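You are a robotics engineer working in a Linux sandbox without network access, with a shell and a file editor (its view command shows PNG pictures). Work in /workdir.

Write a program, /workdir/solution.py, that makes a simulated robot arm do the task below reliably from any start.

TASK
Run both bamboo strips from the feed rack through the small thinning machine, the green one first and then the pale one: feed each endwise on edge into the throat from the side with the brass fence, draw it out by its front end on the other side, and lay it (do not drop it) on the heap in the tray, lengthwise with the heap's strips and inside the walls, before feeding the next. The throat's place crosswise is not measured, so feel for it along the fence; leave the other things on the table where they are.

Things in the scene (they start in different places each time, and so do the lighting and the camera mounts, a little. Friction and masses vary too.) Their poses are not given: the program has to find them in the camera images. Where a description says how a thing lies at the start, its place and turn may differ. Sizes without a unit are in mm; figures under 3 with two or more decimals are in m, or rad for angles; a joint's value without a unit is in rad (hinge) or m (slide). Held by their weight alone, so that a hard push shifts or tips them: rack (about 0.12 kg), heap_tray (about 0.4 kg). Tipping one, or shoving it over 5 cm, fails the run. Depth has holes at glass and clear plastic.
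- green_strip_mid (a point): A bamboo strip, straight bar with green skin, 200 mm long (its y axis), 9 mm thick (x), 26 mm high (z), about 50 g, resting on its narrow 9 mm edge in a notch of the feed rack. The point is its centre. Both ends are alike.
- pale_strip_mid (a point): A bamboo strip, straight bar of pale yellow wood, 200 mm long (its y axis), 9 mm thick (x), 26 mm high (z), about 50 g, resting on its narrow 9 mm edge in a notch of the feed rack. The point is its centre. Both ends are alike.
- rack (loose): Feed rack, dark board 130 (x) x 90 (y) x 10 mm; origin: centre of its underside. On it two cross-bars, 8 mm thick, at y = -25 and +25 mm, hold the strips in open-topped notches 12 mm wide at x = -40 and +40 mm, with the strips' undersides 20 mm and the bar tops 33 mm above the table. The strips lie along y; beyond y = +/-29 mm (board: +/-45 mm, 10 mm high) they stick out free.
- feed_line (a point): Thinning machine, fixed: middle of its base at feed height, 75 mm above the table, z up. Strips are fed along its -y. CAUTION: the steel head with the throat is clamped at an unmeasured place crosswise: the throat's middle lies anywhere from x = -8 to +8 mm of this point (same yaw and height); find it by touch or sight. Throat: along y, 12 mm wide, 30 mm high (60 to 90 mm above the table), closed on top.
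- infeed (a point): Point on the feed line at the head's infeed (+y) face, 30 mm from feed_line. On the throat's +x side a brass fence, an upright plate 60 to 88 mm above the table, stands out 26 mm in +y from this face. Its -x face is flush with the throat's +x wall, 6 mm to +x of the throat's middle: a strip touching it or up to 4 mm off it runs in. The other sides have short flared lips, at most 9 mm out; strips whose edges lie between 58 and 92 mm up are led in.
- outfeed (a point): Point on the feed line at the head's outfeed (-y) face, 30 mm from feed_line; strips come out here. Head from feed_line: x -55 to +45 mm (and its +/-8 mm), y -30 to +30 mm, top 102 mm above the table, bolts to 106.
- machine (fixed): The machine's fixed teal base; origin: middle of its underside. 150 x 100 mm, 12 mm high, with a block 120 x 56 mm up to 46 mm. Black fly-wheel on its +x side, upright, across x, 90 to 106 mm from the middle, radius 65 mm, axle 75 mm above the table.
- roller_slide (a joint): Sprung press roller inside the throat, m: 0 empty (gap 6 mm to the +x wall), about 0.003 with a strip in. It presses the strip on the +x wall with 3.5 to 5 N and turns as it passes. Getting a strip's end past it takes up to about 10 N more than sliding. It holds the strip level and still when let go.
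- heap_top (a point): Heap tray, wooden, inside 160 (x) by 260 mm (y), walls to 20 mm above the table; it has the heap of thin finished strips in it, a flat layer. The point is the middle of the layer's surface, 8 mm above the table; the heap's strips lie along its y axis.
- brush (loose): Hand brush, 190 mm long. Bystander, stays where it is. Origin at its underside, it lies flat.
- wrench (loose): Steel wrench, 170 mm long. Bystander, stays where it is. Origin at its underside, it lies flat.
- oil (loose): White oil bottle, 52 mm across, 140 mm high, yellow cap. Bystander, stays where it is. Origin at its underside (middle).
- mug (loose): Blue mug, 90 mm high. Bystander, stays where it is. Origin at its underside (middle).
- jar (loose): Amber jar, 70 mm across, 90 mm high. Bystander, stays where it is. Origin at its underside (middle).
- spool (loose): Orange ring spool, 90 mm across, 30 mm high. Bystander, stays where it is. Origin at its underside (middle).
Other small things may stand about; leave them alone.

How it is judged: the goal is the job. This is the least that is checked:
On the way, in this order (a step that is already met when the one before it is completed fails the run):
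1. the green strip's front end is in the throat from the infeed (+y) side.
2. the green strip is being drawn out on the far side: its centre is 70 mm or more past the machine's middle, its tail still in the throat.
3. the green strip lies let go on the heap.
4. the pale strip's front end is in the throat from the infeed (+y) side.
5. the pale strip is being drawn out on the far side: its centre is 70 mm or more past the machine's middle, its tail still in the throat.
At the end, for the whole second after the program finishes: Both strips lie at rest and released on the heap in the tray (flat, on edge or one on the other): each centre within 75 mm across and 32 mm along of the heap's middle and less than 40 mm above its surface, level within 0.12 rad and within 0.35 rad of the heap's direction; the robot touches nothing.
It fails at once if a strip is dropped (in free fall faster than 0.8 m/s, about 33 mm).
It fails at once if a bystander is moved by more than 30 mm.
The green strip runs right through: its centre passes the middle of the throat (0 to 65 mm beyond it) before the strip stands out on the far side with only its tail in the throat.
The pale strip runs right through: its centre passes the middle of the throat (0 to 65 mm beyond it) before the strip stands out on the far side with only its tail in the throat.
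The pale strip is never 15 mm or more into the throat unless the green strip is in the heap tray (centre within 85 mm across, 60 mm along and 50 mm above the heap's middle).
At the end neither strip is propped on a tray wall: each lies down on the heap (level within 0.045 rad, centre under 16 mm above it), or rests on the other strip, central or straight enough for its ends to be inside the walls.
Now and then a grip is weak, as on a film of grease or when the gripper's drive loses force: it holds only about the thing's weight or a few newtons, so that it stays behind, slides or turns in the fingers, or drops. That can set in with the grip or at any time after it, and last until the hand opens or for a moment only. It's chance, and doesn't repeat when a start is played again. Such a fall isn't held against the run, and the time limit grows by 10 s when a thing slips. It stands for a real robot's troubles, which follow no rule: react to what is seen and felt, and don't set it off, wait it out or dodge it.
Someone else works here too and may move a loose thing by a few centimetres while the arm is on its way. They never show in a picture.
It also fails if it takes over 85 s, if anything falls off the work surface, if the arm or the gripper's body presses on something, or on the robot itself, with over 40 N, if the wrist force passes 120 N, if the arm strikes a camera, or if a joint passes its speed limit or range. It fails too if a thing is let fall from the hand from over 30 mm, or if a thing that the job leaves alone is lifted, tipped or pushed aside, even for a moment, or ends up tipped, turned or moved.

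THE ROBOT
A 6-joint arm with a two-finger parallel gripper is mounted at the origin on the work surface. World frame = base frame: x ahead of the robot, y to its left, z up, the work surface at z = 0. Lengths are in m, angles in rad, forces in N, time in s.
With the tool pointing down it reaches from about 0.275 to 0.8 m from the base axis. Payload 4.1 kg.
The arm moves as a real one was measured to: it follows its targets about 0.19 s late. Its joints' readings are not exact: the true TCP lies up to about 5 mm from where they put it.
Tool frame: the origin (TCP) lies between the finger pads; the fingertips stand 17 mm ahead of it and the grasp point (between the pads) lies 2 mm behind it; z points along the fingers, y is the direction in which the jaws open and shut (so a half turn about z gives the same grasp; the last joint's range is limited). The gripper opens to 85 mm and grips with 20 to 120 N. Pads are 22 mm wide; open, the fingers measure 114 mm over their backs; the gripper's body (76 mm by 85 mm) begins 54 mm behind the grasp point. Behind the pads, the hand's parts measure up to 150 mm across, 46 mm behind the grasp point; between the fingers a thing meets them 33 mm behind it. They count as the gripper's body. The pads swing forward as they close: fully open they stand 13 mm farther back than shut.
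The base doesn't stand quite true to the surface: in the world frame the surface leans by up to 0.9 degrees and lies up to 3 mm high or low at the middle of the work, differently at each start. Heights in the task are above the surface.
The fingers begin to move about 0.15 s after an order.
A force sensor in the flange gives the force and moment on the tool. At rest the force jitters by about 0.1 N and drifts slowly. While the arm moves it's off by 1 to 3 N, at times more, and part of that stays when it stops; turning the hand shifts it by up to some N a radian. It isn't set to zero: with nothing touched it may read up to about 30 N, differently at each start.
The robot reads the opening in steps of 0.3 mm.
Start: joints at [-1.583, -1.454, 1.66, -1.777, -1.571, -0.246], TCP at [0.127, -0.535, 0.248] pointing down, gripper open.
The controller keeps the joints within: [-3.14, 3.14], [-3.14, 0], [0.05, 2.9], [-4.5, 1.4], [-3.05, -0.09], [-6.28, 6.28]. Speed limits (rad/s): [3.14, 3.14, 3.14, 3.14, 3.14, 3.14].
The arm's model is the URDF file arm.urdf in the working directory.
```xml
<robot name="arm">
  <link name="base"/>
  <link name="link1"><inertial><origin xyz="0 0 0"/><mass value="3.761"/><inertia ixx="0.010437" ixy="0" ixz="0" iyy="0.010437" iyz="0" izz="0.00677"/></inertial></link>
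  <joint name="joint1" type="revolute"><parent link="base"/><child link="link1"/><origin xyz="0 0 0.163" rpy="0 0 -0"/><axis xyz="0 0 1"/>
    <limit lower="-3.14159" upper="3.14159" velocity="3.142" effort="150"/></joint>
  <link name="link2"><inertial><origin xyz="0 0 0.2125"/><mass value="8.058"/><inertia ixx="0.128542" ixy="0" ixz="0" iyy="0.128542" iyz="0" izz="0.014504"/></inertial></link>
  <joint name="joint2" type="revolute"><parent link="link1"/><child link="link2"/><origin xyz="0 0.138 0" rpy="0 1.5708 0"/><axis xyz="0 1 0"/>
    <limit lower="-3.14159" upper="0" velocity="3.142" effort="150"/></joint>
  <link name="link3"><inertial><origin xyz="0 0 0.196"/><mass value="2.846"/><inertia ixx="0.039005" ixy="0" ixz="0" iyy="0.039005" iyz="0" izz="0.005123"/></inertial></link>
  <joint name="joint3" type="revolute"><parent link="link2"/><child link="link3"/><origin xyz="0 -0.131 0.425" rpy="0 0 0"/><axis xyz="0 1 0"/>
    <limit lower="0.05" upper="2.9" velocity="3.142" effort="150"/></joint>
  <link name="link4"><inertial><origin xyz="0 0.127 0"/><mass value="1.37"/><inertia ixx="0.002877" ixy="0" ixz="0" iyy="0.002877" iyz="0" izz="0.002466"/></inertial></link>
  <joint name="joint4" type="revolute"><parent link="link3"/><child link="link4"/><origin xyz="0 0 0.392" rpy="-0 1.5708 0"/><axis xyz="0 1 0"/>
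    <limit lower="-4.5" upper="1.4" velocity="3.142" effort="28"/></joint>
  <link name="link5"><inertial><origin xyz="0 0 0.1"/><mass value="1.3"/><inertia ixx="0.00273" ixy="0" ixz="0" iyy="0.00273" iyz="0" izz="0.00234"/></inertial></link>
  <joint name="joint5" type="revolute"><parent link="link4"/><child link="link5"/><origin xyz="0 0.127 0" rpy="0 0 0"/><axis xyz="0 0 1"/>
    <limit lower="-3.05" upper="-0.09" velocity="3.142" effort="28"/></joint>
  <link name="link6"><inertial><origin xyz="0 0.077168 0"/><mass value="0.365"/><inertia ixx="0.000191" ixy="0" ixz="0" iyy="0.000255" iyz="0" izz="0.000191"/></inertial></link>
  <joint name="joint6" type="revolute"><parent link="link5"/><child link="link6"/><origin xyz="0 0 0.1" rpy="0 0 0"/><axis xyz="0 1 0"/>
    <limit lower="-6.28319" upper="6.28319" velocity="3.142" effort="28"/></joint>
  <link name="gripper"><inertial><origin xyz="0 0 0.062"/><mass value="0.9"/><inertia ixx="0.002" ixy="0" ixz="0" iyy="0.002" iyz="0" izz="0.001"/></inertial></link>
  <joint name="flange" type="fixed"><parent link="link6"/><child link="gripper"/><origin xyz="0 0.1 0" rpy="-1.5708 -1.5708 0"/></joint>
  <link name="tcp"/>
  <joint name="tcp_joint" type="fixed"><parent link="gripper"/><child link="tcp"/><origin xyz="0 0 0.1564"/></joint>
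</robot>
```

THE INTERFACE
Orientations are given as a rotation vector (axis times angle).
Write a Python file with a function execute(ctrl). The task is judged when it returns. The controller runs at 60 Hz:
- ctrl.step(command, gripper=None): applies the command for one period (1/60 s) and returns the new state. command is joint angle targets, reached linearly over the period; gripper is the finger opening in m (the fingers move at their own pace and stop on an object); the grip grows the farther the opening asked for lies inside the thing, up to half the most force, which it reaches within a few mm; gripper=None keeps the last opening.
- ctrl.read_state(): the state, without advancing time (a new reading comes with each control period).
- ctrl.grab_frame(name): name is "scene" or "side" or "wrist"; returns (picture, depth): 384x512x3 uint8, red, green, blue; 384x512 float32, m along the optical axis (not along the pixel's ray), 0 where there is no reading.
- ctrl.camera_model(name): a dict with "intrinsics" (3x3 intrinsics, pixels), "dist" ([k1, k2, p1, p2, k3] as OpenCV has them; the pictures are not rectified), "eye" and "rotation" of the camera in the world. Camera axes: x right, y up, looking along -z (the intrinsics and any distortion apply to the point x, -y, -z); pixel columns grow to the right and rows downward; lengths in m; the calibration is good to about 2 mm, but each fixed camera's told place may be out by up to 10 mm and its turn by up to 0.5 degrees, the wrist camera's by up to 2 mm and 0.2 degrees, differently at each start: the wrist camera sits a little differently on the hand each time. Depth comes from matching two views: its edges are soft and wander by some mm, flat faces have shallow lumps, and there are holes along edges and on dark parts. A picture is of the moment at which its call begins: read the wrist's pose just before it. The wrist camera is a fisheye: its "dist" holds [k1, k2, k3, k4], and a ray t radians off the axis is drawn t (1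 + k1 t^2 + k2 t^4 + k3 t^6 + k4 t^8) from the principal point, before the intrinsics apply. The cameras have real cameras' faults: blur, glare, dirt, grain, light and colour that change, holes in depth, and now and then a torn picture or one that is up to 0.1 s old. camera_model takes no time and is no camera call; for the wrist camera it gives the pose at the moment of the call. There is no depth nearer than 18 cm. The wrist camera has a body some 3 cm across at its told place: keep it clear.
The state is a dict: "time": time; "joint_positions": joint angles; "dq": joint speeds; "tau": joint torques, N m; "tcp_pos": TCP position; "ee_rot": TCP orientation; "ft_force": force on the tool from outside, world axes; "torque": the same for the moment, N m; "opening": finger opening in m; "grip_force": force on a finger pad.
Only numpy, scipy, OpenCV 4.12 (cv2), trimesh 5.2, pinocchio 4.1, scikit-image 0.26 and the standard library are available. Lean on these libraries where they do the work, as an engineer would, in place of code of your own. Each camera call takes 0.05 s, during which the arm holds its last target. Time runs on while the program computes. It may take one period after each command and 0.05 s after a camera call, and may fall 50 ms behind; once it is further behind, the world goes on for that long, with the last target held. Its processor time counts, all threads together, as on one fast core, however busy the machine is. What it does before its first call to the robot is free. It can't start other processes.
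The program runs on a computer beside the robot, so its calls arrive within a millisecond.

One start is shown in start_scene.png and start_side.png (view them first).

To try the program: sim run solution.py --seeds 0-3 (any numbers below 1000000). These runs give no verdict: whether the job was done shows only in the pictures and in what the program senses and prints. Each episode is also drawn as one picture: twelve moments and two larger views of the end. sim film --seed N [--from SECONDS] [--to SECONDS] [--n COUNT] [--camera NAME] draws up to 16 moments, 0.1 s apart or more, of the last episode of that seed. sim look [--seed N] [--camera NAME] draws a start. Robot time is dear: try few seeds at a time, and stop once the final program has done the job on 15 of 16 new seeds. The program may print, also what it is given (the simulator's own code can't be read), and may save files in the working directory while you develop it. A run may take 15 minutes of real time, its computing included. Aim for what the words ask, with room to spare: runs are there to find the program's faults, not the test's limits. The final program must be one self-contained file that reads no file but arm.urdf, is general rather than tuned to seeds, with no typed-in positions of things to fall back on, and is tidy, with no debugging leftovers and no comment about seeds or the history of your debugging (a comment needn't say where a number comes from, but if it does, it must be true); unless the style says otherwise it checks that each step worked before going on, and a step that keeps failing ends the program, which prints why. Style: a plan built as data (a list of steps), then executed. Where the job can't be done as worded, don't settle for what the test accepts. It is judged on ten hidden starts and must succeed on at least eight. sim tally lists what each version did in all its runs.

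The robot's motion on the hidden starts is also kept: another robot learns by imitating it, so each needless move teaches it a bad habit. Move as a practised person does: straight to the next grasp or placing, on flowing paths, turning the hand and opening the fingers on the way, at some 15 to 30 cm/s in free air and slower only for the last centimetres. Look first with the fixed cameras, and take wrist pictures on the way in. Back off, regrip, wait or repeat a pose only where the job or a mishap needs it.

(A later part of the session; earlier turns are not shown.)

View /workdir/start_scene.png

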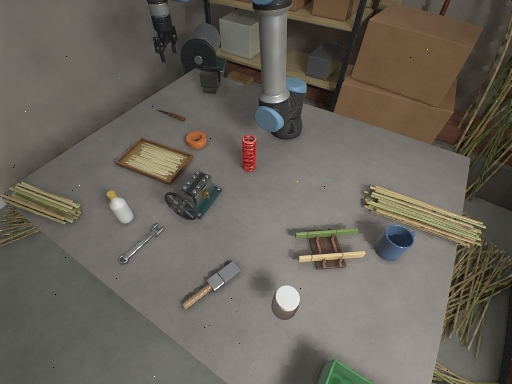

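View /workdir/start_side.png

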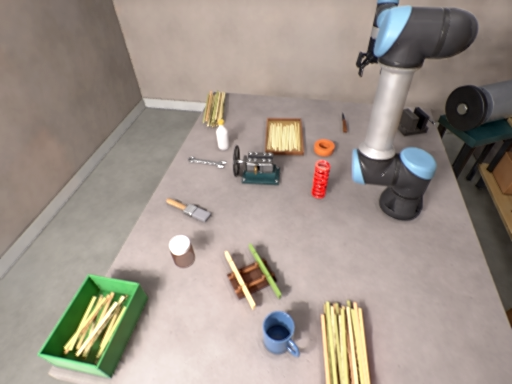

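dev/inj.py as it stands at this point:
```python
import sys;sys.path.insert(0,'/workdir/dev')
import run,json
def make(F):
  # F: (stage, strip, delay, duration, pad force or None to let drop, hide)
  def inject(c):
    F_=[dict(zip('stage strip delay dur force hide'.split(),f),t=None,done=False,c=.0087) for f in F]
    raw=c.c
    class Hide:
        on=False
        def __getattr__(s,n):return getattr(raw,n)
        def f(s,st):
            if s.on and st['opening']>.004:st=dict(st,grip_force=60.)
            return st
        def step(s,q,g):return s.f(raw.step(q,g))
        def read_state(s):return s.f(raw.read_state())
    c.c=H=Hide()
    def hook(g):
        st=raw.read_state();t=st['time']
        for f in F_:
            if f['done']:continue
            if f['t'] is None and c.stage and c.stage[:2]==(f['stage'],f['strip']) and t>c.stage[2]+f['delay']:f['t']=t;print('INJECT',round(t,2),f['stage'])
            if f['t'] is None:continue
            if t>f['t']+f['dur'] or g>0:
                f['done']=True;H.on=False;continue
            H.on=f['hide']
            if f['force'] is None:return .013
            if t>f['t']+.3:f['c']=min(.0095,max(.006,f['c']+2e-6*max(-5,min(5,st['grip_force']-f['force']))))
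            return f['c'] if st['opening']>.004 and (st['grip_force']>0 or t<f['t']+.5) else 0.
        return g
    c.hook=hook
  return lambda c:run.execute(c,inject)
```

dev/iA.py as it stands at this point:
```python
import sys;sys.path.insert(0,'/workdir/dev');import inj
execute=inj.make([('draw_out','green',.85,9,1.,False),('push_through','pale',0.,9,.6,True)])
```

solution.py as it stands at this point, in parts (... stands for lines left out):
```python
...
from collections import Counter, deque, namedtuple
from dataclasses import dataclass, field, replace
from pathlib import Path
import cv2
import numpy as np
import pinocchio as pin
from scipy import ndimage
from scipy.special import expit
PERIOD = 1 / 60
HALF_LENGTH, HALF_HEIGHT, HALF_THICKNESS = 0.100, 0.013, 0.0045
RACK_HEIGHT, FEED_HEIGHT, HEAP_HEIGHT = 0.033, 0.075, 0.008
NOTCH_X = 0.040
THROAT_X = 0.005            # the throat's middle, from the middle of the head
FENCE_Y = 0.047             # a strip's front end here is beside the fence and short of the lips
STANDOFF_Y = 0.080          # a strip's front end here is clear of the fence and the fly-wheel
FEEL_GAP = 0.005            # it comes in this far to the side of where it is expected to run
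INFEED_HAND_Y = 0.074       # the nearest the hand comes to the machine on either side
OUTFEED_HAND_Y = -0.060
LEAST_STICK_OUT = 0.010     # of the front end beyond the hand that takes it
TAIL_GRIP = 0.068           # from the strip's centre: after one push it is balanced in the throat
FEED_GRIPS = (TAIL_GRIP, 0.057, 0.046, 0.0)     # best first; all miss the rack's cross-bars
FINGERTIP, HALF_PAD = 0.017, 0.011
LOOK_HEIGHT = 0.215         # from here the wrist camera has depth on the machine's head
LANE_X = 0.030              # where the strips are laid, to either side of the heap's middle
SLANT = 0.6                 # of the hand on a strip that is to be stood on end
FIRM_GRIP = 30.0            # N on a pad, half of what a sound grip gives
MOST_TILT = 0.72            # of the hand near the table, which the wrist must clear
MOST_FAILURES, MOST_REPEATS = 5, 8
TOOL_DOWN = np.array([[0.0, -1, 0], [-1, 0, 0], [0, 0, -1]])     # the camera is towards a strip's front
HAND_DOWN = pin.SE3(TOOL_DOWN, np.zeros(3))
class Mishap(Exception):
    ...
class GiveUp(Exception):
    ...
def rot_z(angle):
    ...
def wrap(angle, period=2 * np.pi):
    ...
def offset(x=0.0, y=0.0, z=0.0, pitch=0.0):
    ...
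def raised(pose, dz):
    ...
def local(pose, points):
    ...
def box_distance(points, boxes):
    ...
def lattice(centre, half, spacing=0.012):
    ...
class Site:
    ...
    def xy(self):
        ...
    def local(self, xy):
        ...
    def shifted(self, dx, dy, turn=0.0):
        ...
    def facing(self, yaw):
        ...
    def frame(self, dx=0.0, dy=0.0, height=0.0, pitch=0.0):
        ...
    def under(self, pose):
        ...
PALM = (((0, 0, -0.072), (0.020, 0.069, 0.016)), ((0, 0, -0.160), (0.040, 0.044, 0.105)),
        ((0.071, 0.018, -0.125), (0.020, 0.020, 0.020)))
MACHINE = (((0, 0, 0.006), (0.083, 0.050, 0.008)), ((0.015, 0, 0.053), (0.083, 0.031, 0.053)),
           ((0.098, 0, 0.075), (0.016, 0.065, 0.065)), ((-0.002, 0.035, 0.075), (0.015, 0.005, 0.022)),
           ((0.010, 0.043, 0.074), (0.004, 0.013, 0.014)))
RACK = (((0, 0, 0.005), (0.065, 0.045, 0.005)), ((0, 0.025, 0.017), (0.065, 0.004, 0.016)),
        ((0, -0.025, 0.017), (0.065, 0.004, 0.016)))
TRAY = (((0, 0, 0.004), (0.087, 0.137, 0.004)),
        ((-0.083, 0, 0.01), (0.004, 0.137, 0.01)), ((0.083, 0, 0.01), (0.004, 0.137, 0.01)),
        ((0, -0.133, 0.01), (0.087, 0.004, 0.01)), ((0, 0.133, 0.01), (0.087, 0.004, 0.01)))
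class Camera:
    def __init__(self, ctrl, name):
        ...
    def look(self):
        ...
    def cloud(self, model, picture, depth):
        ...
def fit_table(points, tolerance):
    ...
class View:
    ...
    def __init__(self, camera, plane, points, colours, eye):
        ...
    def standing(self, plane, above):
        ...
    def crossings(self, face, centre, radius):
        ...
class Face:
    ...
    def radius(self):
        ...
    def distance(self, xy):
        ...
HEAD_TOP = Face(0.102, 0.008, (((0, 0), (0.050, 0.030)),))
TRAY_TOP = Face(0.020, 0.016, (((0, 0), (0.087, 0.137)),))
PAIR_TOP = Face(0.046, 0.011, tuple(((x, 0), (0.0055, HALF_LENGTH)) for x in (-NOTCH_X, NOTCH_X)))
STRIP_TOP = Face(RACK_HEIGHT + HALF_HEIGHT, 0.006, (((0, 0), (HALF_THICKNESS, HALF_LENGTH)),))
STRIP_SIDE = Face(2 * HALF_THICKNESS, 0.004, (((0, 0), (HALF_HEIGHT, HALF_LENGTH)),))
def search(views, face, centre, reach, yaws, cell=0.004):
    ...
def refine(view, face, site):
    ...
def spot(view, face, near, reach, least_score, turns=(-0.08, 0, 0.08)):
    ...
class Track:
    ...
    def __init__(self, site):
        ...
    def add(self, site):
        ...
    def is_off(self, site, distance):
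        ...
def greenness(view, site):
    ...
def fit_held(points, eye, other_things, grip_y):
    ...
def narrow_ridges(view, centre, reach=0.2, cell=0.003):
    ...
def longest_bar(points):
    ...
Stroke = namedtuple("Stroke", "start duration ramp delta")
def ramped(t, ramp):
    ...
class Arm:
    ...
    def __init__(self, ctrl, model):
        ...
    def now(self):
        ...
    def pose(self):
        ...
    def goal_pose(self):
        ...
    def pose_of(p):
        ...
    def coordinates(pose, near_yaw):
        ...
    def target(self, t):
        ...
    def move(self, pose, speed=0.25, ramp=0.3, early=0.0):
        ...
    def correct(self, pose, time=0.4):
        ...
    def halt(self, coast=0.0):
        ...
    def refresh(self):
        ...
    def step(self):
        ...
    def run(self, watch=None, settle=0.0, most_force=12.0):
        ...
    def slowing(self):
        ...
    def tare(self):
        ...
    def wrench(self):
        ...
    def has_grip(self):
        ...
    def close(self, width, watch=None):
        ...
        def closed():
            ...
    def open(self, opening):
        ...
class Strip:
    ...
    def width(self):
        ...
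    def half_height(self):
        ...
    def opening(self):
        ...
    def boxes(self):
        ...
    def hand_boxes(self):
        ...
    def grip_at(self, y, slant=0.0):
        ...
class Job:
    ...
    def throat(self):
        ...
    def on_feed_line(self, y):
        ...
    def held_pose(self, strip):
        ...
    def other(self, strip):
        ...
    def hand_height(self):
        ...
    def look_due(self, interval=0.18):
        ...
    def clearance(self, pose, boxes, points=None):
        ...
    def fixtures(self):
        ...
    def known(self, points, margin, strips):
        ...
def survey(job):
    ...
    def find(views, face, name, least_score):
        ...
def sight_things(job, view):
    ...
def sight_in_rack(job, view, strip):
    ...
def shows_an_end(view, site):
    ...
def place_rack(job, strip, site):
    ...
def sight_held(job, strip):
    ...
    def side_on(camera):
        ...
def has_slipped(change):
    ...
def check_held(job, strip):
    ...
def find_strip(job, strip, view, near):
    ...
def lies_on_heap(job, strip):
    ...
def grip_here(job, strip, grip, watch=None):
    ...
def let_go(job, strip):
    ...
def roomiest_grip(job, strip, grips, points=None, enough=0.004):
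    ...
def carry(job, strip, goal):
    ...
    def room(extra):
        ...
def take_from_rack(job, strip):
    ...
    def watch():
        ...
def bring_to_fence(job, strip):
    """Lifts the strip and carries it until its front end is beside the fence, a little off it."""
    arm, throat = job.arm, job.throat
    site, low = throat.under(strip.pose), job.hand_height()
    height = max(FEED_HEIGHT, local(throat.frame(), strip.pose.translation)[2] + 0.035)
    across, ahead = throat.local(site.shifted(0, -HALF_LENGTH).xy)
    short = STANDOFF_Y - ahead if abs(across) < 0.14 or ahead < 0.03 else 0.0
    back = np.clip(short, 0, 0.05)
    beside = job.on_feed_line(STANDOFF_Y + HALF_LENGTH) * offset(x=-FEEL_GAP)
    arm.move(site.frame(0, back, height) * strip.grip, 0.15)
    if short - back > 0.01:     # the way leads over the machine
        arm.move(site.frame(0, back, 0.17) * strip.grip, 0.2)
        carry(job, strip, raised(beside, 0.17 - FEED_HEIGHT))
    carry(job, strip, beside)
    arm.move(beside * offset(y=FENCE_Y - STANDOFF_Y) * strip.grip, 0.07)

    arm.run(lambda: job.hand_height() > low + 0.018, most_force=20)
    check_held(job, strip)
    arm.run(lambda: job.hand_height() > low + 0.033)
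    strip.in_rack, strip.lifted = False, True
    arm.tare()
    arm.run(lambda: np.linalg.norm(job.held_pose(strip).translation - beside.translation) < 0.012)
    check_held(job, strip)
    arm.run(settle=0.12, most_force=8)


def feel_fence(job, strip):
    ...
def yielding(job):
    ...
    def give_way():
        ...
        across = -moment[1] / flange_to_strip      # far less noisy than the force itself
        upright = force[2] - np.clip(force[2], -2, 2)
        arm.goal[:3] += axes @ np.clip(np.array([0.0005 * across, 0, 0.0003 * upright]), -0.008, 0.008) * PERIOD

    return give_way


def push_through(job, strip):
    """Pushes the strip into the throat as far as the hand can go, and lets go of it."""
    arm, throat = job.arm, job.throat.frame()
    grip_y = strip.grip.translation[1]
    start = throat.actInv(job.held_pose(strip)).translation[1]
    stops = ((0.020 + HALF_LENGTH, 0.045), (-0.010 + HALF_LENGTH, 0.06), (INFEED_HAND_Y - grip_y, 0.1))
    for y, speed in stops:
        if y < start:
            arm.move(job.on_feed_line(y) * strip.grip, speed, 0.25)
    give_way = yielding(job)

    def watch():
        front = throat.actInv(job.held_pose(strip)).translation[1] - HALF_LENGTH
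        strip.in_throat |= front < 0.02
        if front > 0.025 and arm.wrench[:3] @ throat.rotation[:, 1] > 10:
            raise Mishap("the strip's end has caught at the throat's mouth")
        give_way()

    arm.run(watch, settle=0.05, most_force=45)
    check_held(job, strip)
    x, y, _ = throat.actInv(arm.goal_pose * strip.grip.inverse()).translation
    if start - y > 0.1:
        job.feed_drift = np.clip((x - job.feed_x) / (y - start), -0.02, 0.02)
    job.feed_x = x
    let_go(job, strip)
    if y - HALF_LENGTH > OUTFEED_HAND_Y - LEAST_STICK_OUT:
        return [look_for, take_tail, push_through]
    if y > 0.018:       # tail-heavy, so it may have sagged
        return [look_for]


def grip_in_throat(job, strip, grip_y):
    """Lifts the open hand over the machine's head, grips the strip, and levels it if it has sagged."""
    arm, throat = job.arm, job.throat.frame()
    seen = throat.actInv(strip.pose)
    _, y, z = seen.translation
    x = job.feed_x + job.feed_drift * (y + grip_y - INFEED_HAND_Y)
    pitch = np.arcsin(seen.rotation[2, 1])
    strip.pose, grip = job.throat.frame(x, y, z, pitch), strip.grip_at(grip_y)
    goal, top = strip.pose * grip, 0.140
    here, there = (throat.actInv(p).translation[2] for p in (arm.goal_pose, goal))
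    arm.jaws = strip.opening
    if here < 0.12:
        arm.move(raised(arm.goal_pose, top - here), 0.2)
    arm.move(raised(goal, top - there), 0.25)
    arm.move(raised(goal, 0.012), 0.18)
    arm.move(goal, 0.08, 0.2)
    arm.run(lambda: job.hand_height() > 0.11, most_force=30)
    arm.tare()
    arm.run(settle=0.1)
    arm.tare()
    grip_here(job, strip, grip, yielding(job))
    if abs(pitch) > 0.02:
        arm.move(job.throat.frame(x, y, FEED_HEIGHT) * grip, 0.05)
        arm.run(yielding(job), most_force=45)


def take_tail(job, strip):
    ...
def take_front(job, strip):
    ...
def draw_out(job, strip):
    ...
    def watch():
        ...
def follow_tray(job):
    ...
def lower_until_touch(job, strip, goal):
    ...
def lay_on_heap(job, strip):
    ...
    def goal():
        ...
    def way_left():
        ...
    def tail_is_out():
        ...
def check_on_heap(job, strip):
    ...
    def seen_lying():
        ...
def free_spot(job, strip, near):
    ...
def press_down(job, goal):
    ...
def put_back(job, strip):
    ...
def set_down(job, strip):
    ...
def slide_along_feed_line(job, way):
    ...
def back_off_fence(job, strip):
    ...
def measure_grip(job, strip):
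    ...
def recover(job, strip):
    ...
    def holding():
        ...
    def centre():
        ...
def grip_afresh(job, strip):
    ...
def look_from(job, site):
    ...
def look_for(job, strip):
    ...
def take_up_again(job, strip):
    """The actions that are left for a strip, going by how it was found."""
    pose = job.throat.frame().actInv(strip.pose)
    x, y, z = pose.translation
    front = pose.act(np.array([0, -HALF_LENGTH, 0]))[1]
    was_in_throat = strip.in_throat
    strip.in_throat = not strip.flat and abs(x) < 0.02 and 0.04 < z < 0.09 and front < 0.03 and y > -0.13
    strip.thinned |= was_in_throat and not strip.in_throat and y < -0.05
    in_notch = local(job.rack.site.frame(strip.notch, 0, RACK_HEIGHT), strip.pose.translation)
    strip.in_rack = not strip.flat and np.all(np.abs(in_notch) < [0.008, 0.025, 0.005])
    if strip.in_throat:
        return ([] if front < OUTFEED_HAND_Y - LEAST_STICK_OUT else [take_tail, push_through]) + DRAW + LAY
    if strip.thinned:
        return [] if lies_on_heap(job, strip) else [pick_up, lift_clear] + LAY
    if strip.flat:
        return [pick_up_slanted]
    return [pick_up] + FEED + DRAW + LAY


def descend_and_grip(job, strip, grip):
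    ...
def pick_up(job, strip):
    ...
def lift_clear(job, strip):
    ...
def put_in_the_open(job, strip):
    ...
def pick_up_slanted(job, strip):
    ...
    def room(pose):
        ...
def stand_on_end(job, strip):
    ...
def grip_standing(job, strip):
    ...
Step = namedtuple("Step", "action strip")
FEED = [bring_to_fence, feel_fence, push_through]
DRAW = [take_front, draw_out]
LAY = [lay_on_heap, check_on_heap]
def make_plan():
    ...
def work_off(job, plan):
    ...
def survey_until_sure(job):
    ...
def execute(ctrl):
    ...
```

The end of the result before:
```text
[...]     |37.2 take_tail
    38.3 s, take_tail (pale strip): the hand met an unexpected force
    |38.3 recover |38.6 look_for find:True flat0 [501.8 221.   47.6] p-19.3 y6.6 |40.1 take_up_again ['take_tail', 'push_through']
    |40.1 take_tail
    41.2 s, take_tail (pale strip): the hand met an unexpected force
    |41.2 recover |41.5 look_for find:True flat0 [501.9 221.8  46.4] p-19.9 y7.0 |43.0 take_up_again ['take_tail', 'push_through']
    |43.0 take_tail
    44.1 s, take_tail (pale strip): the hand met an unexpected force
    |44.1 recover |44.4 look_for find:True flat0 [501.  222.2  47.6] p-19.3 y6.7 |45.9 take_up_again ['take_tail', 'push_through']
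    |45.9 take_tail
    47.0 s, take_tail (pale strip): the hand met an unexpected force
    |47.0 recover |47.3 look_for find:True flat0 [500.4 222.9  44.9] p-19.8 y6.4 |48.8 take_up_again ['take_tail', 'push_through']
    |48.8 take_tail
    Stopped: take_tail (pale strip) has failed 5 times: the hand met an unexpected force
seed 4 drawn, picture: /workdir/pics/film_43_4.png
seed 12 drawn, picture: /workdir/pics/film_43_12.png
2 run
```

```bash
cd /workdir; python - <<'E'
s=open('solution.py').read()
def rep(a,b):
    global s
    assert s.count(a)==1,a
    s=s.replace(a,b)
rep("""    front = pose.act(np.array([0, -HALF_LENGTH, 0]))[1]
    was_in_throat = strip.in_throat
    strip.in_throat = not strip.flat and abs(x) < 0.02 and 0.04 < z < 0.09 and front < 0.03 and y > -0.13
""","""    front, tail = (pose.act(np.array([0, end, 0])) for end in (-HALF_LENGTH, HALF_LENGTH))
    in_line = max(abs(front[0]), abs(tail[0])) < 0.007 and abs(pose.rotation[2, 1]) < 0.2
    through_head = front[1] < 0.025 and tail[1] > -0.025 if in_line else front[1] < 0 < tail[1]
    was_in_throat = strip.in_throat
    strip.in_throat = not strip.flat and abs(x) < 0.02 and 0.04 < z < 0.09 and through_head
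""")
rep("([] if front < OUTFEED","([] if front[1] < OUTFEED")
rep("back = np.clip(short, 0, 0.05)","back = np.clip(short, 0, STANDOFF_Y)")
rep("""    arm.move(raised(goal, 0.012), 0.18)
    arm.move(goal, 0.08, 0.2)
    arm.run(lambda: job.hand_height() > 0.11, most_force=30)
    arm.tare()
    arm.run(settle=0.1)""","""    arm.move(raised(goal, 0.03), 0.18)
    arm.move(goal, 0.08, 0.2)
    arm.run(lambda: job.hand_height() > 0.11, most_force=30)
    arm.tare()
    arm.run(settle=0.08)""")
open('solution.py','w').write(s)
E
cat > dev/iA.py <<'E'
import sys;sys.path.insert(0,'/workdir/dev');import inj
execute=inj.make([('push_through','pale',0.,9,.6,True)])
E
sim run dev/iA.py --seeds 12 | cut -c1-600
```

```text
seed 12: ran (46.08 s, 0.17 s of it while the program computed)
  peaks (forces smoothed over 0.04 s; joint_speed as a share of its limit): {'wrist_N': 9.39, 'joint_speed': 0.28}
  printed:
    survey head(502.8 106.3 1.5) rack(588.6 327.9 -16.2) tray(579.7 -238.8 -10.1) green+0.04 |0.1 take_from_rack (630.6 318.3 -16.5) (630.5 319.2 -16.3) (630.3 318.5 -16.7) (630.9 319.0 -16.1) (630.6 318.1 -16.1) head(506.1 103.4 -0.1) n4 tray(579.7 -238.8 -10.1) n0 s68
    |5.8 bring_to_fence held:[ 0.   0.  -1.8] p1.5 y-0.0 held:[ 0. -2.  0.] p0.0 y-0.0 |7.7 feel_fence x-0.7 d0.000 |8.3 push_through held:[ 0.   0.  -1.8] p1.5 y-0.0 x-1.4 d0.005 |10.8 take_front |12.8 draw_out |13.9 lay_on_heap held:[ 0.  -5.6 -1.7] p-1.5 y-0.0   touch:0.7 |16.4 check_on_heap [33.5 -4.9 21. ] p0.0 y0.1
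    |17.3 take_from_rack (551.7 332.8 -15.7) (552.7 335.3 -16.1) (552.4 332.4 -16.1) (552.9 334.7 -16.0) (552.5 333.2 -16.0) - head(506.9 103.1 -0.0) n5 tray(584.7 -239.8 -9.9) n3 s68
    INJECT 23.6 push_through
    |21.3 bring_to_fence held:[0. 0. 0.] p0.0 y-0.0 held:[ 0. -2.  0.] p0.0 y-0.0 |22.8 feel_fence x-1.3 d0.005 |23.6 push_through
    25.1 s, push_through (pale strip): the grip has failed
    |25.1 recover |25.5 look_for find:True flat0 [511.1 249.7  22.3] p-3.7 y-0.6 |26.8 take_up_again ['pick_up', 'bring_to_fence']
    |26.8 pick_up |29.3 bring_to_fence held:[ 0. -4.  0.] p0.0 y-0.0 held:[ 0. -6.  0.] p0.0 y-0.0 |30.6 feel_fence x-2.9 d0.005 |31.2 push_through held:[ 0. -2.  0.] p0.0 y-0.0 x-2.8 d0.005 |33.0 look_for find:True flat0 [515.6 173.3  74.2] p-5.0 y0.2 |34.5 take_tail |36.6 push_through held:[0. 4. 0.] p0.0 y-0.0 x-2.6 d0.005 |37.7 take_front |39.8 draw_out |40.9 lay_on_heap held:[ 0.  10.4  0. ] p0.0 y-0.0   touch:1.6 |43.2 check_on_heap [-28.    0.3  21. ] p0.0 y0.2
    Both strips are thinned and lie on the heap.
    log r 917622
seed 12 drawn, picture: /workdir/pics/film_44_12.png
1 run
```

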